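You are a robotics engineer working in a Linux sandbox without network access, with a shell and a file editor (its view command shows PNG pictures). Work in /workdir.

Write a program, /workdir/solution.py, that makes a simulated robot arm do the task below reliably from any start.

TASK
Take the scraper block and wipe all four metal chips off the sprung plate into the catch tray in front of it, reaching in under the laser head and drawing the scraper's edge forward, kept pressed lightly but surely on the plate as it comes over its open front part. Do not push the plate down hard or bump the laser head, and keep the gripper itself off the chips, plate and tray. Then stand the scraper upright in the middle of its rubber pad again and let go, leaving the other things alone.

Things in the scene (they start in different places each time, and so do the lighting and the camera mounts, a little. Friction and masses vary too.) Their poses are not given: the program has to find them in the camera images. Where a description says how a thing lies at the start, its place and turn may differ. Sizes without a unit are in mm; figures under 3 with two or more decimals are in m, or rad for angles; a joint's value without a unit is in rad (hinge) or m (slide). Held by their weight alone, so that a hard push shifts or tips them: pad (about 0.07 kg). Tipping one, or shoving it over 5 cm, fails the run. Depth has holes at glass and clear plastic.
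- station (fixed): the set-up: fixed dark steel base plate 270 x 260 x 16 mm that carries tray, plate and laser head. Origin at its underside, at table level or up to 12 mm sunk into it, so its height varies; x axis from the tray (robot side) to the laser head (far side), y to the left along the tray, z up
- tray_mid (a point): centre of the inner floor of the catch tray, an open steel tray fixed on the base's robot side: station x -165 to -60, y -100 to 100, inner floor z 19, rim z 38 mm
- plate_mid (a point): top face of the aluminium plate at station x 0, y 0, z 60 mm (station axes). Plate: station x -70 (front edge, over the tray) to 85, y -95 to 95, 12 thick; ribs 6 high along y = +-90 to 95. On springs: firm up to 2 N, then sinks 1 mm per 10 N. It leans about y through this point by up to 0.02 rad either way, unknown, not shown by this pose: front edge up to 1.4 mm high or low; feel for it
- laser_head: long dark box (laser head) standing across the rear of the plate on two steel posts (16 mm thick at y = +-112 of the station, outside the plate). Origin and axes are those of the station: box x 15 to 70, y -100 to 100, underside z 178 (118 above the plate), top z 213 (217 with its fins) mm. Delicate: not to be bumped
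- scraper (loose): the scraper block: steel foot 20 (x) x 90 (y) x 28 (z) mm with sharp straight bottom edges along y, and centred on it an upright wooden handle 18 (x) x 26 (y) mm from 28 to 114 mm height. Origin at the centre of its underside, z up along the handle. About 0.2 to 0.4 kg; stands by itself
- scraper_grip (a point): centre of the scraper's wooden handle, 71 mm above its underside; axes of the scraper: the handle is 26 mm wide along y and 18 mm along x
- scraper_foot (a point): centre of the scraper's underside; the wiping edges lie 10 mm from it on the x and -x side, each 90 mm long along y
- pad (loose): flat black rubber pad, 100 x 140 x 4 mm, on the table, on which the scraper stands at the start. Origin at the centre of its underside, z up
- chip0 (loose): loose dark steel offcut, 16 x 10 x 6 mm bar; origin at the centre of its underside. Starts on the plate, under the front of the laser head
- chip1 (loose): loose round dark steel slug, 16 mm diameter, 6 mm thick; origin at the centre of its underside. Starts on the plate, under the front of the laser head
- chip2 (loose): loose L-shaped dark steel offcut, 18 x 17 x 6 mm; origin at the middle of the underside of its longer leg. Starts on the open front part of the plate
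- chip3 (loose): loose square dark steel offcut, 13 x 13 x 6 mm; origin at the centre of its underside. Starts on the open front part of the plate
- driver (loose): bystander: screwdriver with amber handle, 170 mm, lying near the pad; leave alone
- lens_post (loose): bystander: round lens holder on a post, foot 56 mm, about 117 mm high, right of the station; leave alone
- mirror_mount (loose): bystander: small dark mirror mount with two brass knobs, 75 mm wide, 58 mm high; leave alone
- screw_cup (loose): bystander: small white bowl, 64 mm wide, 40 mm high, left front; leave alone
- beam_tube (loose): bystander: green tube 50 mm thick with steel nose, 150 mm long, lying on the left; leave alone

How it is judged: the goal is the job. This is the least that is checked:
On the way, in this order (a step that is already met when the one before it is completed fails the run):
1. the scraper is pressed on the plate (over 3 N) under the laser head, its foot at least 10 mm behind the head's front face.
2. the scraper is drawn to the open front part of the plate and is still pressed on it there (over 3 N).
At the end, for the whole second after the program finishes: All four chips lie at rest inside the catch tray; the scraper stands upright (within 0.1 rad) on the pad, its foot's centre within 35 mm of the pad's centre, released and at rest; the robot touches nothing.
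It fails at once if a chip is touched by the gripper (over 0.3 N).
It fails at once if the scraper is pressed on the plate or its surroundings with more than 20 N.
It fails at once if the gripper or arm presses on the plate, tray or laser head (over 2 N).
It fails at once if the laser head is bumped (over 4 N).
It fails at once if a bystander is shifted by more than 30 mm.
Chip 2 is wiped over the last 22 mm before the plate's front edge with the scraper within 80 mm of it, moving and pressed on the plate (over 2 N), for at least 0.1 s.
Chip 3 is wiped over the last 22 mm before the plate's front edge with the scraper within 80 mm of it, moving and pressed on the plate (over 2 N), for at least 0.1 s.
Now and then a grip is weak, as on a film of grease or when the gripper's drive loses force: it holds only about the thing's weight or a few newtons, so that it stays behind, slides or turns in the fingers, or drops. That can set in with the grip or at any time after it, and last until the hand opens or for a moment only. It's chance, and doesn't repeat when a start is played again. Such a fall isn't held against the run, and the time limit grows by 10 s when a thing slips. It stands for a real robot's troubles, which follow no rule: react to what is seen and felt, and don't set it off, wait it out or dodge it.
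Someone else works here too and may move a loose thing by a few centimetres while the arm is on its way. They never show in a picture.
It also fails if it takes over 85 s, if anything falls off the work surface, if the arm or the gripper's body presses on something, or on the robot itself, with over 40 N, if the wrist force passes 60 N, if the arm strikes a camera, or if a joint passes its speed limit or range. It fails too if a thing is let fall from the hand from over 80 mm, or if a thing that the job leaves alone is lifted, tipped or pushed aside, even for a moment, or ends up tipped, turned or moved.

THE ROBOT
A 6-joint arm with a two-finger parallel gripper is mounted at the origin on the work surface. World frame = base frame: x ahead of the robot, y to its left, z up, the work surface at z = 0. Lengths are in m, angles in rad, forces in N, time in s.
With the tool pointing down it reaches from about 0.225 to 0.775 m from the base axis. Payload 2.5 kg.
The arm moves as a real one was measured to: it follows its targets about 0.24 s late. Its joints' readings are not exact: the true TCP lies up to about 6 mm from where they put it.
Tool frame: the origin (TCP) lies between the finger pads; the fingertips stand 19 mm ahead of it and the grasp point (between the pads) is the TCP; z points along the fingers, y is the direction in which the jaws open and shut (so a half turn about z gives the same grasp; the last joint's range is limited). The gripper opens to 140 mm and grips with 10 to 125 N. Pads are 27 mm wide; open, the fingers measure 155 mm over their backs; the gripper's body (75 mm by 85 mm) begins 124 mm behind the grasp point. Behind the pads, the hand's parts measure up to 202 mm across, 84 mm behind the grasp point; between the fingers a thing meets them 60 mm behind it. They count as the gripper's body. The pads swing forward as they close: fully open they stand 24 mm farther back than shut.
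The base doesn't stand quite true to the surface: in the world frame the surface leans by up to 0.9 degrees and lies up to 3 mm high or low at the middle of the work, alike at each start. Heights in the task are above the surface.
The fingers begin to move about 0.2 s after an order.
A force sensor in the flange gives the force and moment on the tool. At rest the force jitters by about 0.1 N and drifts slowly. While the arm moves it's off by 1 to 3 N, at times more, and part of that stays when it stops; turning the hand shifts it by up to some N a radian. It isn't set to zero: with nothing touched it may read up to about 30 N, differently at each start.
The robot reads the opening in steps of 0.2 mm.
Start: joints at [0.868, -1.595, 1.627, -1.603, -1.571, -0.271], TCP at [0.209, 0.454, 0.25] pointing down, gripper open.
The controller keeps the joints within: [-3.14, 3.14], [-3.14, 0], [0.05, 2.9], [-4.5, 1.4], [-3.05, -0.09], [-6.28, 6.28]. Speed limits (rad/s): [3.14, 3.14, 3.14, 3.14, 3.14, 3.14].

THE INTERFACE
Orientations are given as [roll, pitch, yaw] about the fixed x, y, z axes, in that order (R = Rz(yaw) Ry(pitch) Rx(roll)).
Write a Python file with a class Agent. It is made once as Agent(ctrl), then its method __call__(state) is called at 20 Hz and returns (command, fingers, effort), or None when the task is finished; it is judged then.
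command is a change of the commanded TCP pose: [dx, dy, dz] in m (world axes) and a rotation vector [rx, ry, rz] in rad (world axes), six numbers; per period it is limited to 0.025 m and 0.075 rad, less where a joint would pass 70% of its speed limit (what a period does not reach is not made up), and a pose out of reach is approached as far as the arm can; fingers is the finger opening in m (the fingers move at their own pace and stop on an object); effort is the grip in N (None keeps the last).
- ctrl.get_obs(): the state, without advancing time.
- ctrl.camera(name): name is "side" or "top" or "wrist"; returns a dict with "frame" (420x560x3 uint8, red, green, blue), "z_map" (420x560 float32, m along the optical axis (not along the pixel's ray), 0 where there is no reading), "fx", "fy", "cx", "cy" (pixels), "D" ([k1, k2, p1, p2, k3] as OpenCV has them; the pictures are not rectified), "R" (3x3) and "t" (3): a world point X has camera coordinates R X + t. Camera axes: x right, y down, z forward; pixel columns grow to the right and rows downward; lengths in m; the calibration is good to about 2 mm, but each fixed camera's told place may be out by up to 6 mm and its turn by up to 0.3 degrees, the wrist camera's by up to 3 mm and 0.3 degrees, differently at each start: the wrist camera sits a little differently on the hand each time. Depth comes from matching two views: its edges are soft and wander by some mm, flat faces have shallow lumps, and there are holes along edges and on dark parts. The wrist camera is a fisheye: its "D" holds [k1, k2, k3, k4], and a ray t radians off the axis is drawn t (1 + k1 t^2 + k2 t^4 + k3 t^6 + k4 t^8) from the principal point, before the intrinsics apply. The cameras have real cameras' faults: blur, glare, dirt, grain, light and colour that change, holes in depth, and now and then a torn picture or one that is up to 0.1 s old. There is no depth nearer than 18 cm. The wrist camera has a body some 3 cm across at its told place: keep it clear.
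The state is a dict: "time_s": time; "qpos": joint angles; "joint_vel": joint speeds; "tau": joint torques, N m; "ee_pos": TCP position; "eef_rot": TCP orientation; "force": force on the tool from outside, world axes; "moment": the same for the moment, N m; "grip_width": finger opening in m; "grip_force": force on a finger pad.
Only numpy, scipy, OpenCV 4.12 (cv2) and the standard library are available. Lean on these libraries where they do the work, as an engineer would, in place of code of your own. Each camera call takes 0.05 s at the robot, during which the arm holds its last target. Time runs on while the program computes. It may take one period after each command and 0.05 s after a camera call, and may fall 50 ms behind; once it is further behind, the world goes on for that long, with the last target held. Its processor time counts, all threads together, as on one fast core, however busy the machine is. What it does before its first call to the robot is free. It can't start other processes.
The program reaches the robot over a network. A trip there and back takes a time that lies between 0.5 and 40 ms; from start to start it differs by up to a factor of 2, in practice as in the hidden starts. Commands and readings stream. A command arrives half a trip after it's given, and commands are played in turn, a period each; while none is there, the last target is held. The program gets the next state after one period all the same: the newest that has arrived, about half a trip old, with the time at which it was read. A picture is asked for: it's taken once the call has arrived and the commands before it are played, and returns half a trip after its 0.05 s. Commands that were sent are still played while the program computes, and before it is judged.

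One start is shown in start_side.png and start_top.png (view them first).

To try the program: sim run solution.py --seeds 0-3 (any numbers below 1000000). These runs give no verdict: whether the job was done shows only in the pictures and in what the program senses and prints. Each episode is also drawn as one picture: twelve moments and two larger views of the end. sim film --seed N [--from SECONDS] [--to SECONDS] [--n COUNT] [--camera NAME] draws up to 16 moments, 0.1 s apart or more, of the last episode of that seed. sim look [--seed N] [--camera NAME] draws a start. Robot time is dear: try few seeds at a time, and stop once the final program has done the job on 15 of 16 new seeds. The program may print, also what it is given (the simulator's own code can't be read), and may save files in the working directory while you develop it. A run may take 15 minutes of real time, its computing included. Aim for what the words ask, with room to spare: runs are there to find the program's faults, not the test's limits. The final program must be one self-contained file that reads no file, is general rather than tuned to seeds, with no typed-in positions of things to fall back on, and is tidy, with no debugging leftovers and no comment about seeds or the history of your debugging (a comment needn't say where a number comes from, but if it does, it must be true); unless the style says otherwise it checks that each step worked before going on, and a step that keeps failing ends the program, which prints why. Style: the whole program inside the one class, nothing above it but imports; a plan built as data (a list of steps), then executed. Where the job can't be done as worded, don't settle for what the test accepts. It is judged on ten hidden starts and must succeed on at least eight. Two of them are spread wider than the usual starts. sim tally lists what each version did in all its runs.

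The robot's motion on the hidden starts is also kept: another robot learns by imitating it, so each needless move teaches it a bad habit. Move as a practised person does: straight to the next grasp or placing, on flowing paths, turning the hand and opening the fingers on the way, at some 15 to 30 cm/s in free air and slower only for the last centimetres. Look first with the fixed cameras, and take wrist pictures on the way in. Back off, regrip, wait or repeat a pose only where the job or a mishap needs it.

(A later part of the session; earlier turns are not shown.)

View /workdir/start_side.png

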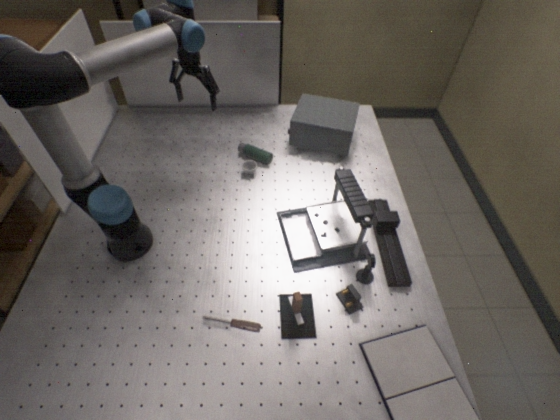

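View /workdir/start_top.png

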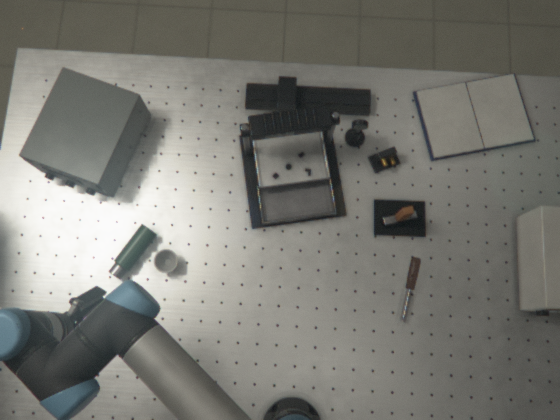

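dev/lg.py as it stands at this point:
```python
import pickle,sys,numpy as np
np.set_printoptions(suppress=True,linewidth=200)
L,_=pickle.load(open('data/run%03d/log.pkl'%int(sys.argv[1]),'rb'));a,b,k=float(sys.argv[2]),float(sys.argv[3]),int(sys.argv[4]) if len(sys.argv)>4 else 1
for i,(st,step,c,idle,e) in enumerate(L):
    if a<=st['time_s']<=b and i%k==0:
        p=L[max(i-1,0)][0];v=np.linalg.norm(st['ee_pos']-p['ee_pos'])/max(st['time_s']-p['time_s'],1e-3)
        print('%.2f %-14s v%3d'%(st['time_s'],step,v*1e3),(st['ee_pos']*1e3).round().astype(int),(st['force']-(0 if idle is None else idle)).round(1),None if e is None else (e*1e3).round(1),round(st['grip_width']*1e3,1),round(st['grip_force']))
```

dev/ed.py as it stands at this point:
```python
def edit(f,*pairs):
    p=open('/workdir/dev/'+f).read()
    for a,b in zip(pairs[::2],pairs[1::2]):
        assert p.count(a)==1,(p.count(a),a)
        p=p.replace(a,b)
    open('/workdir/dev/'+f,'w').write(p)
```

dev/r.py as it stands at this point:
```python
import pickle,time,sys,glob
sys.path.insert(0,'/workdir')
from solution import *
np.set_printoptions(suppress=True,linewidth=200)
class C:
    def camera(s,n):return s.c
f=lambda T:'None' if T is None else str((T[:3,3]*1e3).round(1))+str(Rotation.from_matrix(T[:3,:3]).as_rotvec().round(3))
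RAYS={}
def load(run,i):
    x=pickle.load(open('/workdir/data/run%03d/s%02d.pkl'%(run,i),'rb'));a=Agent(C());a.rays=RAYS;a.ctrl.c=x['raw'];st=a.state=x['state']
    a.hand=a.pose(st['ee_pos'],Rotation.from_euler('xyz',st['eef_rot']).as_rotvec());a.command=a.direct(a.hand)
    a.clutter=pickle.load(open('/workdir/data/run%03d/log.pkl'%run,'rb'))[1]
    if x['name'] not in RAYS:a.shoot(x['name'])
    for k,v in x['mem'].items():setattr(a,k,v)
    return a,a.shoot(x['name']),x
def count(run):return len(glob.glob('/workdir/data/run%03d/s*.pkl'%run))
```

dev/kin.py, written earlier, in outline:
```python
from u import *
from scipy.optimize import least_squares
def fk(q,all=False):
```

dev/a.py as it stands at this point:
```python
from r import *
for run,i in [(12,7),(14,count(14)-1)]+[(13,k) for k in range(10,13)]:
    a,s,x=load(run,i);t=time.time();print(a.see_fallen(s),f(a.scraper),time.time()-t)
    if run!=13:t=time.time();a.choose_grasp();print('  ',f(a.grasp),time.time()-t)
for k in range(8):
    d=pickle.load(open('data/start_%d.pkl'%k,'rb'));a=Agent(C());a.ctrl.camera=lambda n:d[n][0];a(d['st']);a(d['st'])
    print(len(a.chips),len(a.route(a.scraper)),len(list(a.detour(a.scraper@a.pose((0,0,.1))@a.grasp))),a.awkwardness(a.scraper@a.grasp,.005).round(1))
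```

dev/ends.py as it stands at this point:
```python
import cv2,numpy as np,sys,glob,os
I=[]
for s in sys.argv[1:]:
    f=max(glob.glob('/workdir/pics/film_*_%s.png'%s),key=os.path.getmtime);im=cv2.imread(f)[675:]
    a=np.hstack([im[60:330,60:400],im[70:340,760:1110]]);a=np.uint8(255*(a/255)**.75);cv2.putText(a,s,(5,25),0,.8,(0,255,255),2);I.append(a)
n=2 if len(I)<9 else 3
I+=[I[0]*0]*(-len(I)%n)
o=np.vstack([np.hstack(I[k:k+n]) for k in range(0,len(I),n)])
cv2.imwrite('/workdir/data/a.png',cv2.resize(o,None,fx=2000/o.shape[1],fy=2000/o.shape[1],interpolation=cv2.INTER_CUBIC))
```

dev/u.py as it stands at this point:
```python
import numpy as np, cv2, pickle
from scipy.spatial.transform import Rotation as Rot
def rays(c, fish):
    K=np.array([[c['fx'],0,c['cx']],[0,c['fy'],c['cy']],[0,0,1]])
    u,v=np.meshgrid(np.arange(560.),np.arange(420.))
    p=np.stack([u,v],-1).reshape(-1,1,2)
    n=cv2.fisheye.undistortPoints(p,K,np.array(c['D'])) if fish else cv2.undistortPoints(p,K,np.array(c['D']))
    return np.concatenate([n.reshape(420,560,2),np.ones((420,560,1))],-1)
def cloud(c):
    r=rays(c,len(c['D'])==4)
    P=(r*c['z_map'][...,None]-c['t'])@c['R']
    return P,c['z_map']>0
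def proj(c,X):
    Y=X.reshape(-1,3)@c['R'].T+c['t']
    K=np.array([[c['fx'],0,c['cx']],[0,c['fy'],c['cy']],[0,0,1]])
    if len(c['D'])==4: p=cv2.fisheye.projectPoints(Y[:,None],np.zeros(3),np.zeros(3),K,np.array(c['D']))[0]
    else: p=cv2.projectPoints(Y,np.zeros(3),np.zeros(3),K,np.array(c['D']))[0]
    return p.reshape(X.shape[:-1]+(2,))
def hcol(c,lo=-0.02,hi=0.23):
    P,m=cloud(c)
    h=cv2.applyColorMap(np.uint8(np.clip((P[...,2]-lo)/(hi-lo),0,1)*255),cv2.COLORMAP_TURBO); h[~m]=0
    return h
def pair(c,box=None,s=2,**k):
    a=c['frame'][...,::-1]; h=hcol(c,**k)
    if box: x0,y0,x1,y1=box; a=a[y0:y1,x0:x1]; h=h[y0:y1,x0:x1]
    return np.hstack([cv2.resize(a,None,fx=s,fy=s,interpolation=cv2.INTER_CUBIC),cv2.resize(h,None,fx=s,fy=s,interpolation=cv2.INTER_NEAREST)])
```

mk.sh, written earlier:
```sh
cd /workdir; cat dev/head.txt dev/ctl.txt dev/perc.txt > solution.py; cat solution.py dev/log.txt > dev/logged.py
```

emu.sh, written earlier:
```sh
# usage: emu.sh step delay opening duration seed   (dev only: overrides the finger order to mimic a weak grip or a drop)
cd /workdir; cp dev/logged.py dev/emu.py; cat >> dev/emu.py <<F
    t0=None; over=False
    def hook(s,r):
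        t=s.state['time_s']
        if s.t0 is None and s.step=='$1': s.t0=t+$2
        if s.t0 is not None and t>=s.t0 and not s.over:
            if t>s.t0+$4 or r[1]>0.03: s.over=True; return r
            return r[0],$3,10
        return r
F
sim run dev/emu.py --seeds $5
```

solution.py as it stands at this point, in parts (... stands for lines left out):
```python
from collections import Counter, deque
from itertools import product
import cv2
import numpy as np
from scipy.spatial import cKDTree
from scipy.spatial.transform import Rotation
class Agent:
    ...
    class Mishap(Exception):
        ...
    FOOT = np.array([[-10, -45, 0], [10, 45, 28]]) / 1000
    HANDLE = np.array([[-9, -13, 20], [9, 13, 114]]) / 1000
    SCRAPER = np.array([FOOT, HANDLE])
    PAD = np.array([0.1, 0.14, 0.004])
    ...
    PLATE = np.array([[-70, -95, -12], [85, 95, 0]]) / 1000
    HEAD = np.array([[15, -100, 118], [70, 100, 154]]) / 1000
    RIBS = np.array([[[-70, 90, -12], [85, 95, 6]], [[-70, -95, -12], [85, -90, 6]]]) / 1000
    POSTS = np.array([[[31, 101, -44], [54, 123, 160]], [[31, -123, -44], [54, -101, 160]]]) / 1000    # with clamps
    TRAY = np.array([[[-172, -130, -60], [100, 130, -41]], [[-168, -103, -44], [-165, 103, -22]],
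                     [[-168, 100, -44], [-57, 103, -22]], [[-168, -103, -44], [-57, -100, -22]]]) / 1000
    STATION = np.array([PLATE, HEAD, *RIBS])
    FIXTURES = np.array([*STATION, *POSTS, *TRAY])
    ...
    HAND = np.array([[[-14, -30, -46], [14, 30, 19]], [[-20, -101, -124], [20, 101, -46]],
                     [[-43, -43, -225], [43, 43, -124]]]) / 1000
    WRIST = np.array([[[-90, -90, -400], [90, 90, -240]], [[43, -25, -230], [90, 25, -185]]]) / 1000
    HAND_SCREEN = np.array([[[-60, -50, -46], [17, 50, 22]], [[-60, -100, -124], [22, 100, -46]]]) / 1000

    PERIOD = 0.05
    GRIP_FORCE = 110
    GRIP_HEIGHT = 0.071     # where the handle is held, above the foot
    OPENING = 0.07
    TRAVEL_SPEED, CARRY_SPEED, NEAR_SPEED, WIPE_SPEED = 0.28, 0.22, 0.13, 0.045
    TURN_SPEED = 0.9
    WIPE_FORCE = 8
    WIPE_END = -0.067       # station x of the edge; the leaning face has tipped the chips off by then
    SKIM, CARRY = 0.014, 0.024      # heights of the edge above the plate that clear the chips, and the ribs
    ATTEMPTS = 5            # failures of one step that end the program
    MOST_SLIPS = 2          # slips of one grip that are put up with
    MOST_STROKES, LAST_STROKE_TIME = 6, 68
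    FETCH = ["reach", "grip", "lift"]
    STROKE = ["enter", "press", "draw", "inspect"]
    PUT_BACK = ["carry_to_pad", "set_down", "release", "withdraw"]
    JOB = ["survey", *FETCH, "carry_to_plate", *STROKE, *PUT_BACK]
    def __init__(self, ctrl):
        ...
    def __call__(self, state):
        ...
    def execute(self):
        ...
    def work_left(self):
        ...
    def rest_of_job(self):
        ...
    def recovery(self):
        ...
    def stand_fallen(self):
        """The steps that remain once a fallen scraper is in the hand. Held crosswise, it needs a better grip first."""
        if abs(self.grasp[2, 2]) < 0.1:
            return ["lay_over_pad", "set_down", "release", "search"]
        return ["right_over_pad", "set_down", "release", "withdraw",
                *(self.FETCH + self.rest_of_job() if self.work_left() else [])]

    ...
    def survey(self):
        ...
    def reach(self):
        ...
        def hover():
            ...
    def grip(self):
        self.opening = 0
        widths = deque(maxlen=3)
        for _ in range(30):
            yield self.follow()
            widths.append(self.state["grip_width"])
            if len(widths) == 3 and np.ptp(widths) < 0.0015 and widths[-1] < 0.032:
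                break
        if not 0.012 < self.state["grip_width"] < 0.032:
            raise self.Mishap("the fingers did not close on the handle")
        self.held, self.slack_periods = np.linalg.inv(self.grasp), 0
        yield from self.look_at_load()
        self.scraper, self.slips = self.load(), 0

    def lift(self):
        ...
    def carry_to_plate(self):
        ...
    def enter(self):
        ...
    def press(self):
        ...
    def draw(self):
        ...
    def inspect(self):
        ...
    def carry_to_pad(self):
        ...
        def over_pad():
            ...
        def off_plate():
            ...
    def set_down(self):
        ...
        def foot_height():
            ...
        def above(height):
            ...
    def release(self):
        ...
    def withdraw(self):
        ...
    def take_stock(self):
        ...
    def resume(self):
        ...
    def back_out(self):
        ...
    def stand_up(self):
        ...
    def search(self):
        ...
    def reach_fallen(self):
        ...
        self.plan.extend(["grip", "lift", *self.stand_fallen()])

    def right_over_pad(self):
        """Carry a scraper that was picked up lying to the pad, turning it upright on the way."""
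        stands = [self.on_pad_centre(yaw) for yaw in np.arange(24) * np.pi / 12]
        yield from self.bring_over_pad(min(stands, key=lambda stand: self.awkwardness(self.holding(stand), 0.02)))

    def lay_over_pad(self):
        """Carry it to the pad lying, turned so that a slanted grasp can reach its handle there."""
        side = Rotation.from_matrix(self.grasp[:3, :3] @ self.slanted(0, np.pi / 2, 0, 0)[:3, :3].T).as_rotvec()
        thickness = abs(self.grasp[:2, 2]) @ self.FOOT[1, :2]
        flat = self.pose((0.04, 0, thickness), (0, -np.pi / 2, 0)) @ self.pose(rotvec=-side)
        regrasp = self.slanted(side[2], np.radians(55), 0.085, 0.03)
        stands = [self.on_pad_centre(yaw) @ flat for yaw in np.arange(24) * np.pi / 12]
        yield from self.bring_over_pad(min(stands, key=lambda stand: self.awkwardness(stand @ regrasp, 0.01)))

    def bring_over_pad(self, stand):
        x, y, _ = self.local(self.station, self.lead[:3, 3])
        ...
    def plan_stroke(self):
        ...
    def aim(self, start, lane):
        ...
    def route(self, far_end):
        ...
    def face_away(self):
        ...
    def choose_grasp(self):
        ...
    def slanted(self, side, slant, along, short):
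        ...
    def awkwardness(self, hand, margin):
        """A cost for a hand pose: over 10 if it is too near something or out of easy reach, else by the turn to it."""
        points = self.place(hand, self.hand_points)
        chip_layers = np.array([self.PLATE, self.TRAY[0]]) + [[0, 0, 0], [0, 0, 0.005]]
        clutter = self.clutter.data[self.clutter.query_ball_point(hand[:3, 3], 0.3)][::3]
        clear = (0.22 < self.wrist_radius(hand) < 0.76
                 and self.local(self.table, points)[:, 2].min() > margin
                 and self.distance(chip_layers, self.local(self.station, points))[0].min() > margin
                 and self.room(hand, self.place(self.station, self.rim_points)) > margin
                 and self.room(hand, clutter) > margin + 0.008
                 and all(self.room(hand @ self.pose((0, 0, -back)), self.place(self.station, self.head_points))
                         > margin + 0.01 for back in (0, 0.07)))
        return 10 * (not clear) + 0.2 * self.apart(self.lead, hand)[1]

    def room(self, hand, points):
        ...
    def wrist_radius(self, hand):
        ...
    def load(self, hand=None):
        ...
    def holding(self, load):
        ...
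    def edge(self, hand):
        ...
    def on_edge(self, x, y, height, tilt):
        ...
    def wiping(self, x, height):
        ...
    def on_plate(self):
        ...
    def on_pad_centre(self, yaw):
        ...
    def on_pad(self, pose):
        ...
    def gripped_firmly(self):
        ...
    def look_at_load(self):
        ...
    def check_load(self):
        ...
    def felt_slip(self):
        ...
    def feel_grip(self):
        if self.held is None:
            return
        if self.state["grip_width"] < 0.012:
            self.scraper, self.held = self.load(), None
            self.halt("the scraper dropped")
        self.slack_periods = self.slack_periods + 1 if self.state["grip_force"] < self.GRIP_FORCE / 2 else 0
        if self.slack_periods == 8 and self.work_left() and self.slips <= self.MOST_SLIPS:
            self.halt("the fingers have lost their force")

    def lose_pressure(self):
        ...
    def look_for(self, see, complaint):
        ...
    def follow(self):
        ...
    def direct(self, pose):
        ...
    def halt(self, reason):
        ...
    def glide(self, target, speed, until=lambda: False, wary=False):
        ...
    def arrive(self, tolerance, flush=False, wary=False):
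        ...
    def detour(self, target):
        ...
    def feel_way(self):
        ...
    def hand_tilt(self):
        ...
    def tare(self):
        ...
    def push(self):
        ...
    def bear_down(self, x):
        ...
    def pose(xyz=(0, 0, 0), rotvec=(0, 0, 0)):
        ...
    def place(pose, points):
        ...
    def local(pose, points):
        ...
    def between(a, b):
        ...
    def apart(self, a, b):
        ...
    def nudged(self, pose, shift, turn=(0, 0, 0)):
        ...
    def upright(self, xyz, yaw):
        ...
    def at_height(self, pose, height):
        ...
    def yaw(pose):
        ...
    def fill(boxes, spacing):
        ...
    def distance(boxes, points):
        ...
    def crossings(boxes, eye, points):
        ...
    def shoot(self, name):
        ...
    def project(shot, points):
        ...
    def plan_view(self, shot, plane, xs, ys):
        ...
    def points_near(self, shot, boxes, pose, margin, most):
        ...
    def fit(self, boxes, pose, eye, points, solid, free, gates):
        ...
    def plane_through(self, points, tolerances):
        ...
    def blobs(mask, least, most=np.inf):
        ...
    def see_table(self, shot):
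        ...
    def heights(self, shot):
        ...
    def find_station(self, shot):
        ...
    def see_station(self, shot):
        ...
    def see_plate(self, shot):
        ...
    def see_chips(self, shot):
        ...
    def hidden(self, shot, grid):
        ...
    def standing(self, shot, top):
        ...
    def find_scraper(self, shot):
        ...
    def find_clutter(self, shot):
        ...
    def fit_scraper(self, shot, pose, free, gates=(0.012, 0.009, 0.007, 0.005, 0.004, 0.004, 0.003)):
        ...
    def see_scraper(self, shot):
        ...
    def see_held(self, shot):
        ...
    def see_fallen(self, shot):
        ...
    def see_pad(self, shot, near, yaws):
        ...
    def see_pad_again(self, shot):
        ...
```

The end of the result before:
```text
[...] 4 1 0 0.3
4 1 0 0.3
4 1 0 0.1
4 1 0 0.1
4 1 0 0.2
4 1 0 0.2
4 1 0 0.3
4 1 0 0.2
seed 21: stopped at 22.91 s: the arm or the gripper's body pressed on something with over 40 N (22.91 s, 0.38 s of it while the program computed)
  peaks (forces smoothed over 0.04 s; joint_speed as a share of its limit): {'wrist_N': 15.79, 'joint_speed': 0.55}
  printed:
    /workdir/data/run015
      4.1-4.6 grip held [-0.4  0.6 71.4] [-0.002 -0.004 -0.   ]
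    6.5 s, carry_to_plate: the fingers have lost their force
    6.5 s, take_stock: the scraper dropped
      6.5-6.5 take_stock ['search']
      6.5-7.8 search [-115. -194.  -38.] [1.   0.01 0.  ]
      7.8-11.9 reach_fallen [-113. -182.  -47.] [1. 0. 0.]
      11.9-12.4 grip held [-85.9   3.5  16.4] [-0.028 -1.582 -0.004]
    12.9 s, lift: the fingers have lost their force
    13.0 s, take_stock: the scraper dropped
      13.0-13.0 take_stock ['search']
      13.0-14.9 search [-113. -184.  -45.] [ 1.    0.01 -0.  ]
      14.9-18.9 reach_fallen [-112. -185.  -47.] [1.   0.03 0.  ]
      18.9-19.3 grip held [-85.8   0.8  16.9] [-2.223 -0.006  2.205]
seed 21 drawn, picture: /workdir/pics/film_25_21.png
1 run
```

```bash
cd /workdir; python dev/lg.py 15 12.2 13.1; python dev/lg.py 15 19 23 4;  python - <<'E'
import pickle
L,_=pickle.load(open('/workdir/data/run015/log.pkl','rb'));print(L[-1][0])
E
sim film --seed 21 --from 11.5 --to 22.9 --n 12 --camera side
```

View /workdir/pics/film_25_21.png

```text
12.21 grip           v  1 [610 -18  30] [-2.7  0.8  0.2] None 27.7 0
12.26 grip           v  2 [610 -18  30] [-4.1  1.2  7.1] None 18.9 111
12.31 grip           v  1 [610 -18  30] [-4.1  0.9  5.1] None 18.9 110
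12.36 lift           v  0 [610 -18  30] [-4.2  0.5  4.8] [-113.  -185.3  -36.7] 18.9 110
12.47 lift           v  1 [610 -18  30] [-2.2  1.   1. ] [-112.9 -185.3  -36.7] 20.8 87
12.53 lift           v  3 [610 -18  30] [-2.3  0.6  0.6] [-112.9 -185.3  -36.8] 25.1 15
12.57 lift           v  1 [610 -18  30] [-2.4  0.7  0.6] [-113.  -185.3  -36.8] 25.5 8
12.62 lift           v  5 [610 -18  30] [-3.7  0.4  0.3] [-113.1 -185.3  -36.5] 25.5 7
12.68 lift           v 11 [610 -18  31] [-3.7  1.  -0.4] [-113.1 -185.3  -35.9] 25.5 7
12.72 lift           v 19 [610 -18  32] [-3.6  1.1 -0.5] [-113.2 -185.3  -35. ] 25.5 7
12.78 lift           v 28 [610 -18  33] [-3.2  1.6 -0.9] [-113.2 -185.3  -33.6] 25.5 7
12.82 lift           v 37 [610 -18  35] [-2.8  1.5 -1.3] [-113.2 -185.3  -31.7] 25.5 7
12.88 take_stock     v 47 [610 -18  37] [-3.9  0.1 -1.1] [-113.1 -185.4  -29.3] 25.5 6
12.93 take_stock     v 57 [610 -18  40] [-2.8  1.3 -0.5] [-113.1 -185.4  -26.4] 17.7 0
12.97 search         v 58 [610 -18  43] [-3.4  0.8 -0. ] None 1.4 0
13.03 search         v 34 [610 -18  45] [-2.4  1.  -0.3] None 0.0 0
13.07 search         v 10 [610 -18  45] [-2.4  0.2 -0.1] None 0.0 0
19.11 grip           v  2 [609 -19  30] [-3.  -0.   0.1] None 40.1 0
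19.31 lift           v  0 [609 -19  30] [-3.7  0.7  4.4] [-112.8 -186.2  -56.5] 18.9 109
19.57 lift           v  4 [609 -19  30] [-2.9  0.9  1.2] [-112.9 -186.2  -56.2] 18.9 109
19.77 lift           v 38 [609 -19  35] [-2.4  0.9 -2.4] [-113.2 -186.3  -51.6] 18.9 109
19.97 lift           v 68 [609 -19  47] [-2.1  0.4 -2.3] [-113.  -186.5  -39.7] 18.9 109
20.17 lift           v 76 [609 -19  62] [-3.6  0.7 -2.2] [-112.8 -186.7  -24.8] 18.9 109
{'time_s': 20.2667, 'qpos': array([-0.242952, -1.234464,  1.684896, -2.029656, -1.587936, -0.2688  ]), 'joint_vel': array([ 7.56836138e-05, -8.01693233e-02, -1.10177869e-01,  1.91075388e-01,
       -9.91853003e-04,  2.96544797e-04]), 'tau': array([ 2.35183938e-01, -3.76709126e+01, -2.25532410e+01, -2.72408135e+00,
       -4.70602326e-02, -7.07379940e-03]), 'ee_pos': array([ 0.60929351, -0.01869394,  0.06956491]), 'eef_rot': array([ 3.12283049, -0.00357347,  0.0258093 ]), 'force': array([-3.70068461,  0.13149475, -2.43570684]), 'moment': array([-0.00796643, -0.20046338,  0.036816  ]), 'grip_force': 108.75295192556223, 'grip_width': 0.01892}
picture: /workdir/pics/part_2_21.png
```

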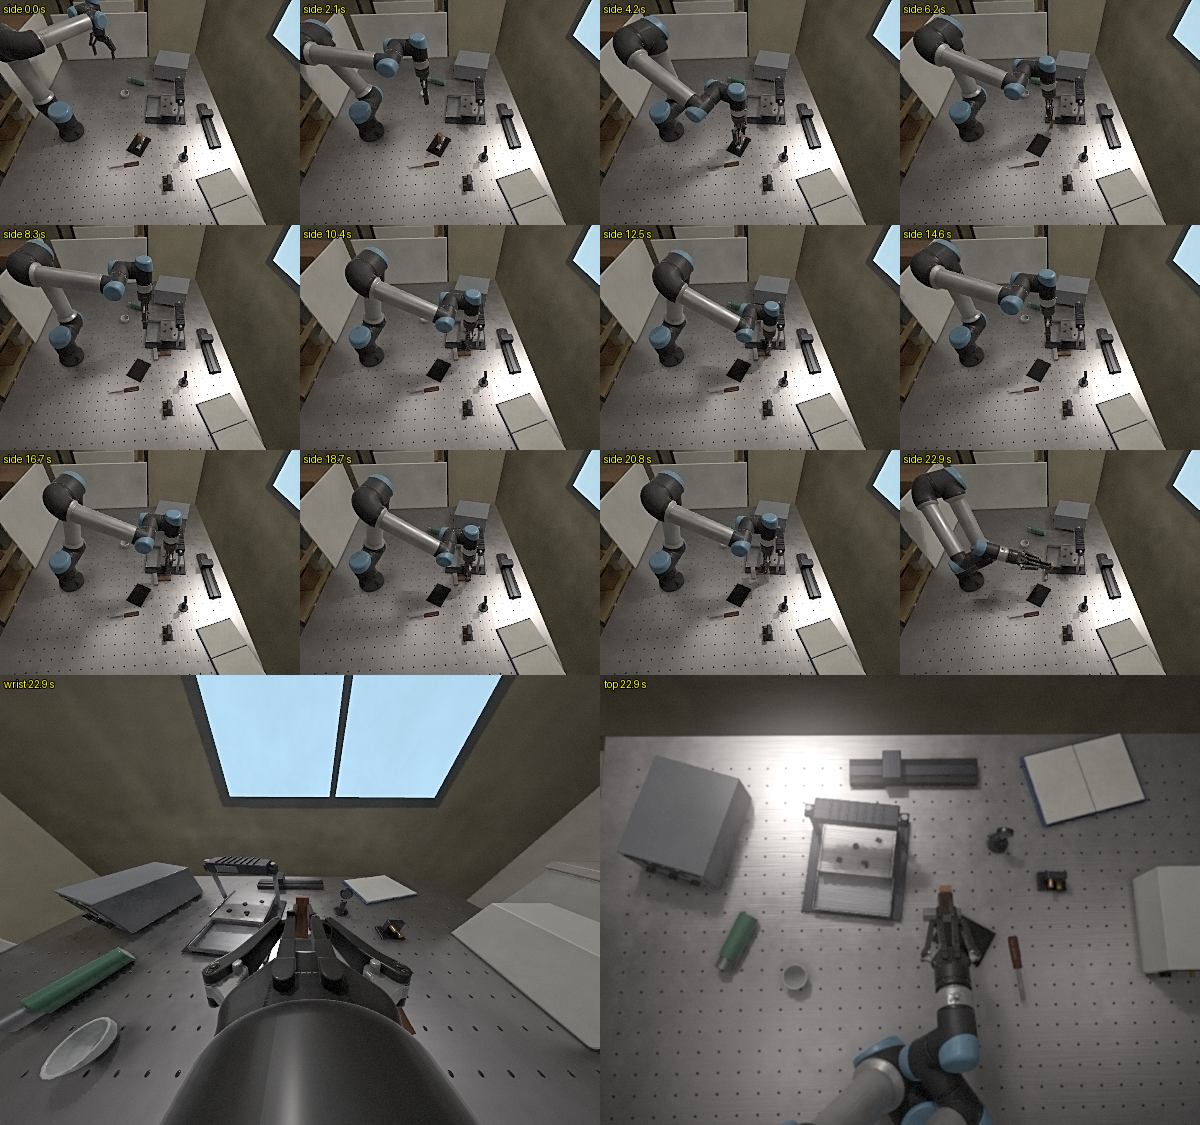

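```bash
cd /workdir; cat > dev/e7.py <<'E'
from ed import edit
edit('ctl.txt',
"flat = self.pose((0.04, 0, thickness), (0, -np.pi / 2, 0))","flat = self.pose((-0.04, 0, thickness), (0, np.pi / 2, 0))",
"""        yield from self.bring_over_pad(min(stands, key=lambda stand: self.awkwardness(self.holding(stand), 0.02)))
""","""        yield from self.bring_over_pad(stands, np.linalg.inv(self.held))
""",
"""        yield from self.bring_over_pad(min(stands, key=lambda stand: self.awkwardness(stand @ regrasp, 0.01)))

    def bring_over_pad(self, stand):
""",'''        yield from self.bring_over_pad(stands, regrasp)

    def bring_over_pad(self, stands, grasp):
        """Carry the scraper over that one of its poses on the pad at which a given grasp is easiest."""
        stand = min(stands, key=lambda stand: self.awkwardness(stand @ grasp, 0.01))
        if self.awkwardness(stand @ grasp, 0.01) > 10:
            raise self.Mishap("the hand has no room at the pad")
''',
"""        if not 0.012 < self.state["grip_width"] < 0.032:""","""        if not self.EMPTY_WIDTH < self.state["grip_width"] < 0.032:""",
"""        if self.state["grip_width"] < 0.012:""","""        if self.state["grip_width"] < self.EMPTY_WIDTH:""",
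"    OPENING = 0.07\n","    OPENING, EMPTY_WIDTH = 0.07, 0.008\n",
"0.22 < self.wrist_radius(hand) < 0.76","0.22 + 0.1 * (1 + hand[2, 2]) < self.wrist_radius(hand) < 0.76")
E
cd dev; python e7.py; cd ..; sh dev/mk.sh; cat > dev/a.py <<'E'
from r import *
import kin
def dry(a,g,q):
    Q=[];rm=[]
    for p in g:
        a.hand=a.command=p;r=kin.ik(p[:3,3],p[:3,:3],q);q=r.x;Q.append(np.r_[q,r.cost*1e6]);rm.append(a.room(p,a.place(a.station,a.head_points)))
    Q=np.array(Q);print('   n',len(Q),'min',Q.min(0).round(2),'max',Q.max(0).round(2),'dq',abs(np.diff(Q[:,:6],axis=0)).max().round(3),'room',round(min(rm),3),'tool',a.hand[:3,2].round(2));return q
for yaw in np.arange(6)*np.pi/3:
    a,s,x=load(14,count(14)-1);a.see_fallen(s);q=x['state']['qpos'];a.feel_grip=lambda:0
    def look():
        yield a.follow();return s
    a.look_at_load=look;a.fit_scraper=lambda *k:(None,0);a.feel_way=lambda:0;a.shoot=lambda n:s
    c=a.place(a.scraper,(0,0,.05));S=a.nudged(a.scraper,(0,0,0),(0,0,yaw));S[:3,3]+=c-a.place(S,(0,0,.05))+(0,-.03*(yaw>0),0);a.scraper=S
    for k in range(2):
        a.choose_grasp();print(round(yaw,1),'slant',np.degrees(np.arccos(-a.grasp[2,2])).round(),f(a.grasp));a.plan.clear()
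        q=dry(a,a.reach_fallen(),q);a.held=np.linalg.inv(a.grasp);a.direct(a.nudged(a.lead,(0,0,.03)));print('  ',a.plan[2])
        q=dry(a,getattr(a,a.plan[2])(),q)
        if a.plan[2]!='lay_over_pad':break
        a.scraper=a.stand;a.held=None;V=a.upright(a.stand[:3,3]*(1,1,0)+(-.07,0,.22),a.yaw(a.station))@a.pose(rotvec=(np.pi,0,0));q=dry(a,a.glide(V,.2),q)
E
python dev/a.py
```

```text
25 40 [17, 118, 0, 12, 106, 0]
25 46 [12, 120, 0, 6, 108, 0]
25 55 [4, 124, 0, -2, 112, 0]
25 65 [-5, 128, 0, -11, 116, 0]
30 40 [27, 115, 8, 21, 103, 7]
30 46 [22, 118, 2, 16, 106, 2]
30 55 [14, 122, 0, 8, 111, 0]
30 65 [6, 127, 0, -1, 116, 0]
33 40 [33, 113, 14, 26, 102, 13]
33 46 [28, 116, 8, 21, 105, 8]
33 55 [21, 121, 1, 14, 110, 0]
33 65 [12, 126, 0, 5, 115, 0]
36 40 [39, 110, 20, 31, 100, 18]
36 46 [34, 114, 15, 27, 103, 13]
36 55 [27, 119, 7, 19, 108, 6]
36 65 [19, 125, 0, 11, 114, 0]
40 40 [47, 106, 29, 38, 97, 25]
40 46 [42, 110, 23, 34, 100, 20]
40 55 [35, 116, 15, 27, 106, 13]
40 65 [28, 123, 8, 19, 113, 4]
0.0 slant 90.0 [-16.   0.  85.][ 2.221 -0.     2.221]
   n 62 min [-0.34 -1.82  1.5  -2.11 -1.59 -0.21  0.  ] max [-0.25 -1.19  1.9  -1.65 -1.59 -0.19  0.  ] dq 0.028 room 0.02 tool [-0.   -0.02 -1.  ]
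   lay_over_pad
   n 56 min [-0.5  -1.6   1.69 -2.07 -1.59 -0.5   0.  ] max [-0.25 -1.22  2.   -1.76 -1.59 -0.2   0.  ] dq 0.029 room 0.021 tool [-0.   -0.02 -1.  ]
   n 22 min [-0.69 -1.94  2.01 -2.08 -1.59 -0.6   0.  ] max [-0.5  -1.5   2.05 -1.67 -1.58 -0.5   0.  ] dq 0.026 room 0.149 tool [-0.   -0.02 -1.  ]
0.0 slant 55.0 [-16.4   0.   96.5][ 2.787 -0.     1.451]
   n 63 min [-0.69 -1.95  1.04 -1.65 -1.79 -0.6   0.  ] max [-0.34 -0.95  2.02 -1.04 -1.59 -0.27  0.  ] dq 0.067 room 0.049 tool [-0.58 -0.01 -0.82]
   right_over_pad
   n 58 min [-1.37 -2.01  1.22 -1.87 -1.79 -2.09  0.  ] max [-0.36 -1.02  2.43 -1.13 -0.68 -0.29  0.  ] dq 0.081 room 0.049 tool [ 0.71  0.4  -0.58]
1.0 slant 90.0 [-16.   0.  85.][ 2.221 -0.     2.221]
   n 68 min [-0.34 -1.82  1.56 -2.15 -1.59 -1.26  0.  ] max [-0.26 -1.23  1.9  -1.65 -1.58 -0.22  0.  ] dq 0.043 room 0.01 tool [ 0.01 -0.01 -1.  ]
   lay_over_pad
   n 53 min [-0.45 -1.7   1.75 -2.08 -1.59 -1.76  0.  ] max [-0.26 -1.27  2.1  -1.76 -1.58 -1.26  0.  ] dq 0.054 room 0.03 tool [-0.   -0.02 -1.  ]
   n 31 min [-0.72 -1.87  1.97 -2.09 -1.59 -1.75  0.  ] max [-0.45 -1.6   2.12 -1.68 -1.58 -0.76  0.  ] dq 0.037 room 0.152 tool [-0.   -0.02 -1.  ]
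1.0 slant 55.0 [-16.4   0.   96.5][ 2.787 -0.     1.451]
   n 78 min [-0.73 -1.87  1.76 -2.12 -2.18 -1.27  0.  ] max [ 0.06 -1.33  2.05 -1.62 -1.59 -0.68  0.  ] dq 0.03 room 0.072 tool [-0.15 -0.57 -0.81]
   right_over_pad
   n 57 min [-1.07 -1.71  1.76 -2.04 -2.18 -2.63  0.  ] max [-0.02 -1.37  2.02 -1.16 -0.98 -1.28  0.  ] dq 0.045 room 0.075 tool [ 0.21  0.78 -0.59]
2.1 slant 55.0 [-19.7   0.   83.8][ 2.787 -0.     1.451]
   n 93 min [-0.34 -1.82  1.79 -2.75 -2.13 -2.1   0.  ] max [ 0.1  -1.28  2.14 -1.65 -1.59 -0.22  0.  ] dq 0.049 room 0.031 tool [ 0.27 -0.51 -0.82]
   right_over_pad
   n 64 min [-0.75 -1.64  1.22 -2.66 -2.11 -2.96  0.  ] max [ 0.03 -1.    2.16 -0.84 -1.34 -2.1   0.  ] dq 0.045 room 0.032 tool [-0.41  0.7  -0.58]
3.1 slant 55.0 [-19.7   0.   98.8][ 2.787 -0.     1.451]
   n 112 min [-0.74 -2.03  1.9  -3.16 -1.58 -0.21  0.  ] max [-0.34 -1.5   2.57 -1.64 -1.08  2.75  0.  ] dq 0.058 room 0.133 tool [ 0.57 -0.02 -0.82]
   right_over_pad
   n 57 min [-0.53 -1.85  1.02 -3.03 -1.86  2.74  0.  ] max [-0.34 -0.88  2.5  -0.76 -1.29  2.96  0.  ] dq 0.062 room 0.05 tool [-0.82 -0.01 -0.57]
4.2 slant 70.0 [-18.8   0.   76.8][ 2.573 -0.     1.802]
   n 88 min [-0.63 -1.82  1.72 -2.19 -1.59 -0.21  0.  ] max [-0.34 -1.33  1.97 -1.61 -1.22  1.56  0.  ] dq 0.042 room 0.123 tool [ 0.17  0.3  -0.94]
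   right_over_pad
   n 61 min [-0.58 -1.51  1.7  -2.11 -2.64  1.56  0.  ] max [ 0.13 -1.17  1.93 -1.3  -1.22  2.47  0.  ] dq 0.045 room 0.053 tool [-0.24 -0.91 -0.33]
5.2 slant 55.0 [-19.7   0.   98.8][ 2.787 -0.     1.451]
   n 69 min [-0.57 -1.82  0.86 -1.65 -1.59 -0.21  0.  ] max [-0.34 -0.85  1.9  -1.   -1.28  0.48  0.  ] dq 0.053 room 0.083 tool [-0.27  0.51 -0.82]
   right_over_pad
   n 57 min [-0.54 -1.81  1.04 -3.12 -2.38  0.48  0.  ] max [ 0.01 -0.91  2.56 -1.1  -1.28  0.79  0.  ] dq 0.065 room 0.079 tool [ 0.41 -0.72 -0.56]
```

```bash
cd /workdir; sh dev/emu.sh carry_to_plate 0.7 0.032 0.4 21; sh dev/emu.sh enter 0.8 0.03 0.5 22; sh dev/emu.sh lift 0 0.027 99 23; python dev/ends.py 21 22 23
```

View /workdir/data/a.png

```text
seed 21: ran (19.63 s, 0.68 s of it while the program computed)
  peaks (forces smoothed over 0.04 s; joint_speed as a share of its limit): {'wrist_N': 11.82, 'joint_speed': 0.35}
  printed:
    /workdir/data/run016
      4.0-4.5 grip held [-0.4  1.5 71.2] [-0.003 -0.003  0.001]
    6.4 s, carry_to_plate: the fingers have lost their force
    6.5 s, take_stock: the scraper dropped
      6.5-6.5 take_stock ['search']
      6.5-7.8 search [-111. -195.  -38.] [ 1.    0.07 -0.  ]
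    9.9 s, reach_fallen: the scraper lies where the fingers can't get at it
      9.9-9.9 take_stock ['search']
    11.7 s, search: the scraper lies where the fingers can't get at it
      11.7-11.7 take_stock ['search']
    13.4 s, search: the scraper lies where the fingers can't get at it
      13.4-13.4 take_stock ['search']
    15.0 s, search: the scraper lies where the fingers can't get at it
      15.0-15.0 take_stock ['search']
    16.5 s, search: the scraper lies where the fingers can't get at it
      16.5-16.5 take_stock ['search']
    18.1 s, search: the scraper lies where the fingers can't get at it
    Giving up: the step 'search' keeps failing.
seed 21 drawn, picture: /workdir/pics/film_26_21.png
1 run
seed 22: ran (50.77 s, 0.15 s of it while the program computed)
  peaks (forces smoothed over 0.04 s; joint_speed as a share of its limit): {'wrist_N': 11.48, 'joint_speed': 0.44}
  printed:
    /workdir/data/run017
      4.2-4.7 grip held [ 0.   0.7 71.1] [0.002 0.001 0.005]
    8.1 s, enter: the scraper moved in the fingers
    8.6 s: the scraper slipped 29 mm, 0.33 rad
      8.1-8.6 take_stock ['stand_up', 'set_down', 'release', 'reach']
    9.0 s, stand_up: the scraper dropped
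      9.0-9.0 take_stock ['search']
      9.0-10.8 search [-13. -30.  17.] [-0.99 -0.12 -0.05]
      10.8-17.3 reach_fallen [-13. -33.  16.] [-1.   -0.09 -0.04]
    17.7 s: the scraper slipped 5 mm, 0.05 rad
      17.3-17.7 grip held [-71.2   4.2  48. ] [-0.025 -0.979 -0.035]
      18.3-21.9 right_over_pad [-323. -314.   -1.] [0.02 0.02 1.  ]
      21.9-23.4 set_down h 0.3 F 7.2
      23.7-24.6 withdraw off [-2.5 -1.2 -1. ]
      28.7-29.2 grip held [-0.6  1.1 70.5] [ 0.    -0.014 -0.006]
      31.9-33.5 enter {'start': 0.033, 'lane': -0.038, 'tilts': [0.541, 0.541]} chips [[-49, -34, 27, 43], [-40, -24, -58, -39], [8, 24, 18, 33], [11, 21, -54, -37]]
      33.5-35.0 press h -1.0
      35.0-37.7 draw Fz 5.2..9.2 |F|max 9.6 h -1.6
      37.7-38.2 inspect held [ 1.2  1.7 70.4] [ 0.001  0.004 -0.009]
      38.2-39.8 enter {'start': 0.037, 'lane': 0.013, 'tilts': [0.576, 0.576]} chips [[-49, -34, 27, 43], [-48, -34, 29, 42], [8, 25, 18, 33]]
      39.8-41.2 press h -0.5
      41.2-43.9 draw Fz 5.5..9.1 |F|max 9.5 h -1.4
      43.9-44.4 inspect held [ 2.9  1.5 70.4] [ 0.002  0.021 -0.009]
      44.4-46.6 carry_to_pad held [ 3.   1.7 70.6] [ 0.004  0.023 -0.002]
      46.6-48.1 set_down h -0.1 F 8.9
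      48.5-49.4 withdraw off [ 0.4 -0.9 -0.3]
    The scraper stands on its pad after 2 stroke(s); the plate is clear.
seed 22 drawn, picture: /workdir/pics/film_27_22.png
1 run
seed 23: ran (1.92 s)
  peaks (forces smoothed over 0.04 s; joint_speed as a share of its limit): {'wrist_N': 0.32, 'joint_speed': 0.0}
  printed:
    /workdir/data/run018
    0.1 s, survey: the scraper is not in view
    0.2 s, survey: the scraper is not in view
    0.3 s, survey: the scraper is not in view
    0.4 s, survey: the scraper is not in view
    0.5 s, survey: the scraper is not in view
    Giving up: the step 'survey' keeps failing.
seed 23 drawn, picture: /workdir/pics/film_28_23.png
1 run
```

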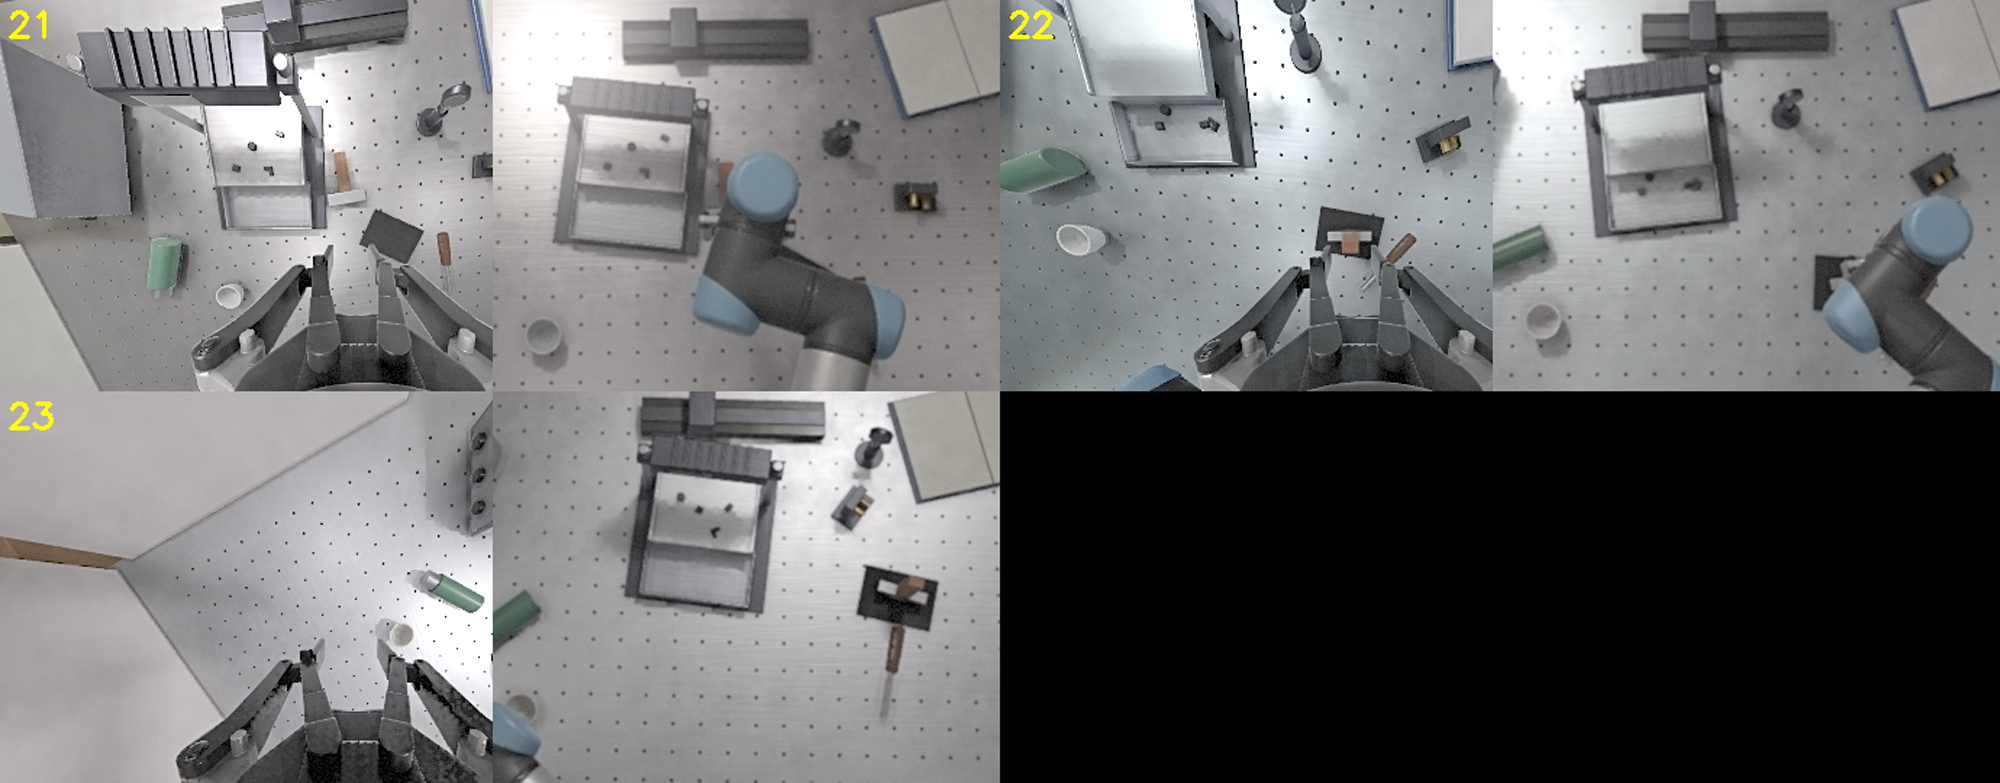

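```bash
cd /workdir; cat > dev/a.py <<'E'
from r import *
from u import pair
I=[]
for run,i in ((18,0),(18,3),(10,0),(6,0)):
    a,s,x=load(run,i);a.see_table(s);h=a.heights(s);col=s['frame'].astype('f4');w=(col[...,0]-col[...,2])/(col.sum(2)+30)
    print(np.median(w[abs(h)<.01]),[(b.sum(),w[b].mean().round(2),s['cloud'][b].mean(0).round(2)) for b in a.blobs((h>.085)&(h<.135),3,400) if s['cloud'][b].mean(0)[1]<-.1])
    I.append(pair(x['raw'],(340,140,500,300),3,lo=-.02,hi=.13))
cv2.imwrite('data/a.png',np.vstack([np.hstack(I[:2]),np.hstack(I[2:])]))
E
python dev/a.py
```

View /workdir/data/a.png

```text
0.034267914 [(np.int64(44), np.float32(-0.04), array([ 0.82, -0.27,  0.1 ], dtype=float32)), (np.int64(73), np.float32(0.07), array([ 0.54, -0.32,  0.1 ], dtype=float32)), (np.int64(12), np.float32(0.06), array([ 0.54, -0.6 ,  0.13], dtype=float32))]
0.03436426 [(np.int64(43), np.float32(-0.04), array([ 0.82, -0.27,  0.1 ], dtype=float32)), (np.int64(40), np.float32(0.06), array([ 0.57, -0.63,  0.13], dtype=float32)), (np.int64(8), np.float32(0.06), array([ 0.55, -0.63,  0.13], dtype=float32)), (np.int64(70), np.float32(0.06), array([ 0.54, -0.31,  0.1 ], dtype=float32)), (np.int64(3), np.float32(0.07), array([ 0.55, -0.62,  0.13], dtype=float32)), (np.int64(3), np.float32(0.06), array([ 0.53, -0.6 ,  0.13], dtype=float32)), (np.int64(4), np.float32(0.06), array([ 0.45, -0.63,  0.13], dtype=float32)), (np.int64(5), np.float32(0.06), array([ 0.45, -0.62,  0.13], dtype=float32)), (np.int64(5), np.float32(0.06), array([ 0.44, -0.62,  0.13], dtype=float32))]
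-0.0072859745 [(np.int64(43), np.float32(-0.01), array([ 0.66, -0.17,  0.09], dtype=float32)), (np.int64(92), np.float32(0.19), array([ 0.56, -0.3 ,  0.09], dtype=float32)), (np.int64(8), np.float32(0.01), array([ 0.57, -0.64,  0.12], dtype=float32)), (np.int64(3), np.float32(0.01), array([ 0.45, -0.6 ,  0.13], dtype=float32)), (np.int64(3), np.float32(0.01), array([ 0.38, -0.62,  0.13], dtype=float32)), (np.int64(3), np.float32(0.02), array([ 0.37, -0.63,  0.12], dtype=float32))]
0.002415459 [(np.int64(43), np.float32(0.01), array([ 0.66, -0.23,  0.1 ], dtype=float32)), (np.int64(3), np.float32(0.03), array([ 0.56, -0.59,  0.14], dtype=float32)), (np.int64(4), np.float32(0.04), array([ 0.55, -0.64,  0.14], dtype=float32)), (np.int64(4), np.float32(0.04), array([ 0.48, -0.63,  0.14], dtype=float32)), (np.int64(5), np.float32(0.04), array([ 0.45, -0.62,  0.14], dtype=float32)), (np.int64(70), np.float32(0.17), array([ 0.42, -0.24,  0.11], dtype=float32)), (np.int64(4), np.float32(0.04), array([ 0.39, -0.63,  0.14], dtype=float32)), (np.int64(4), np.float32(0.04), array([ 0.37, -0.61,  0.14], dtype=float32))]
```

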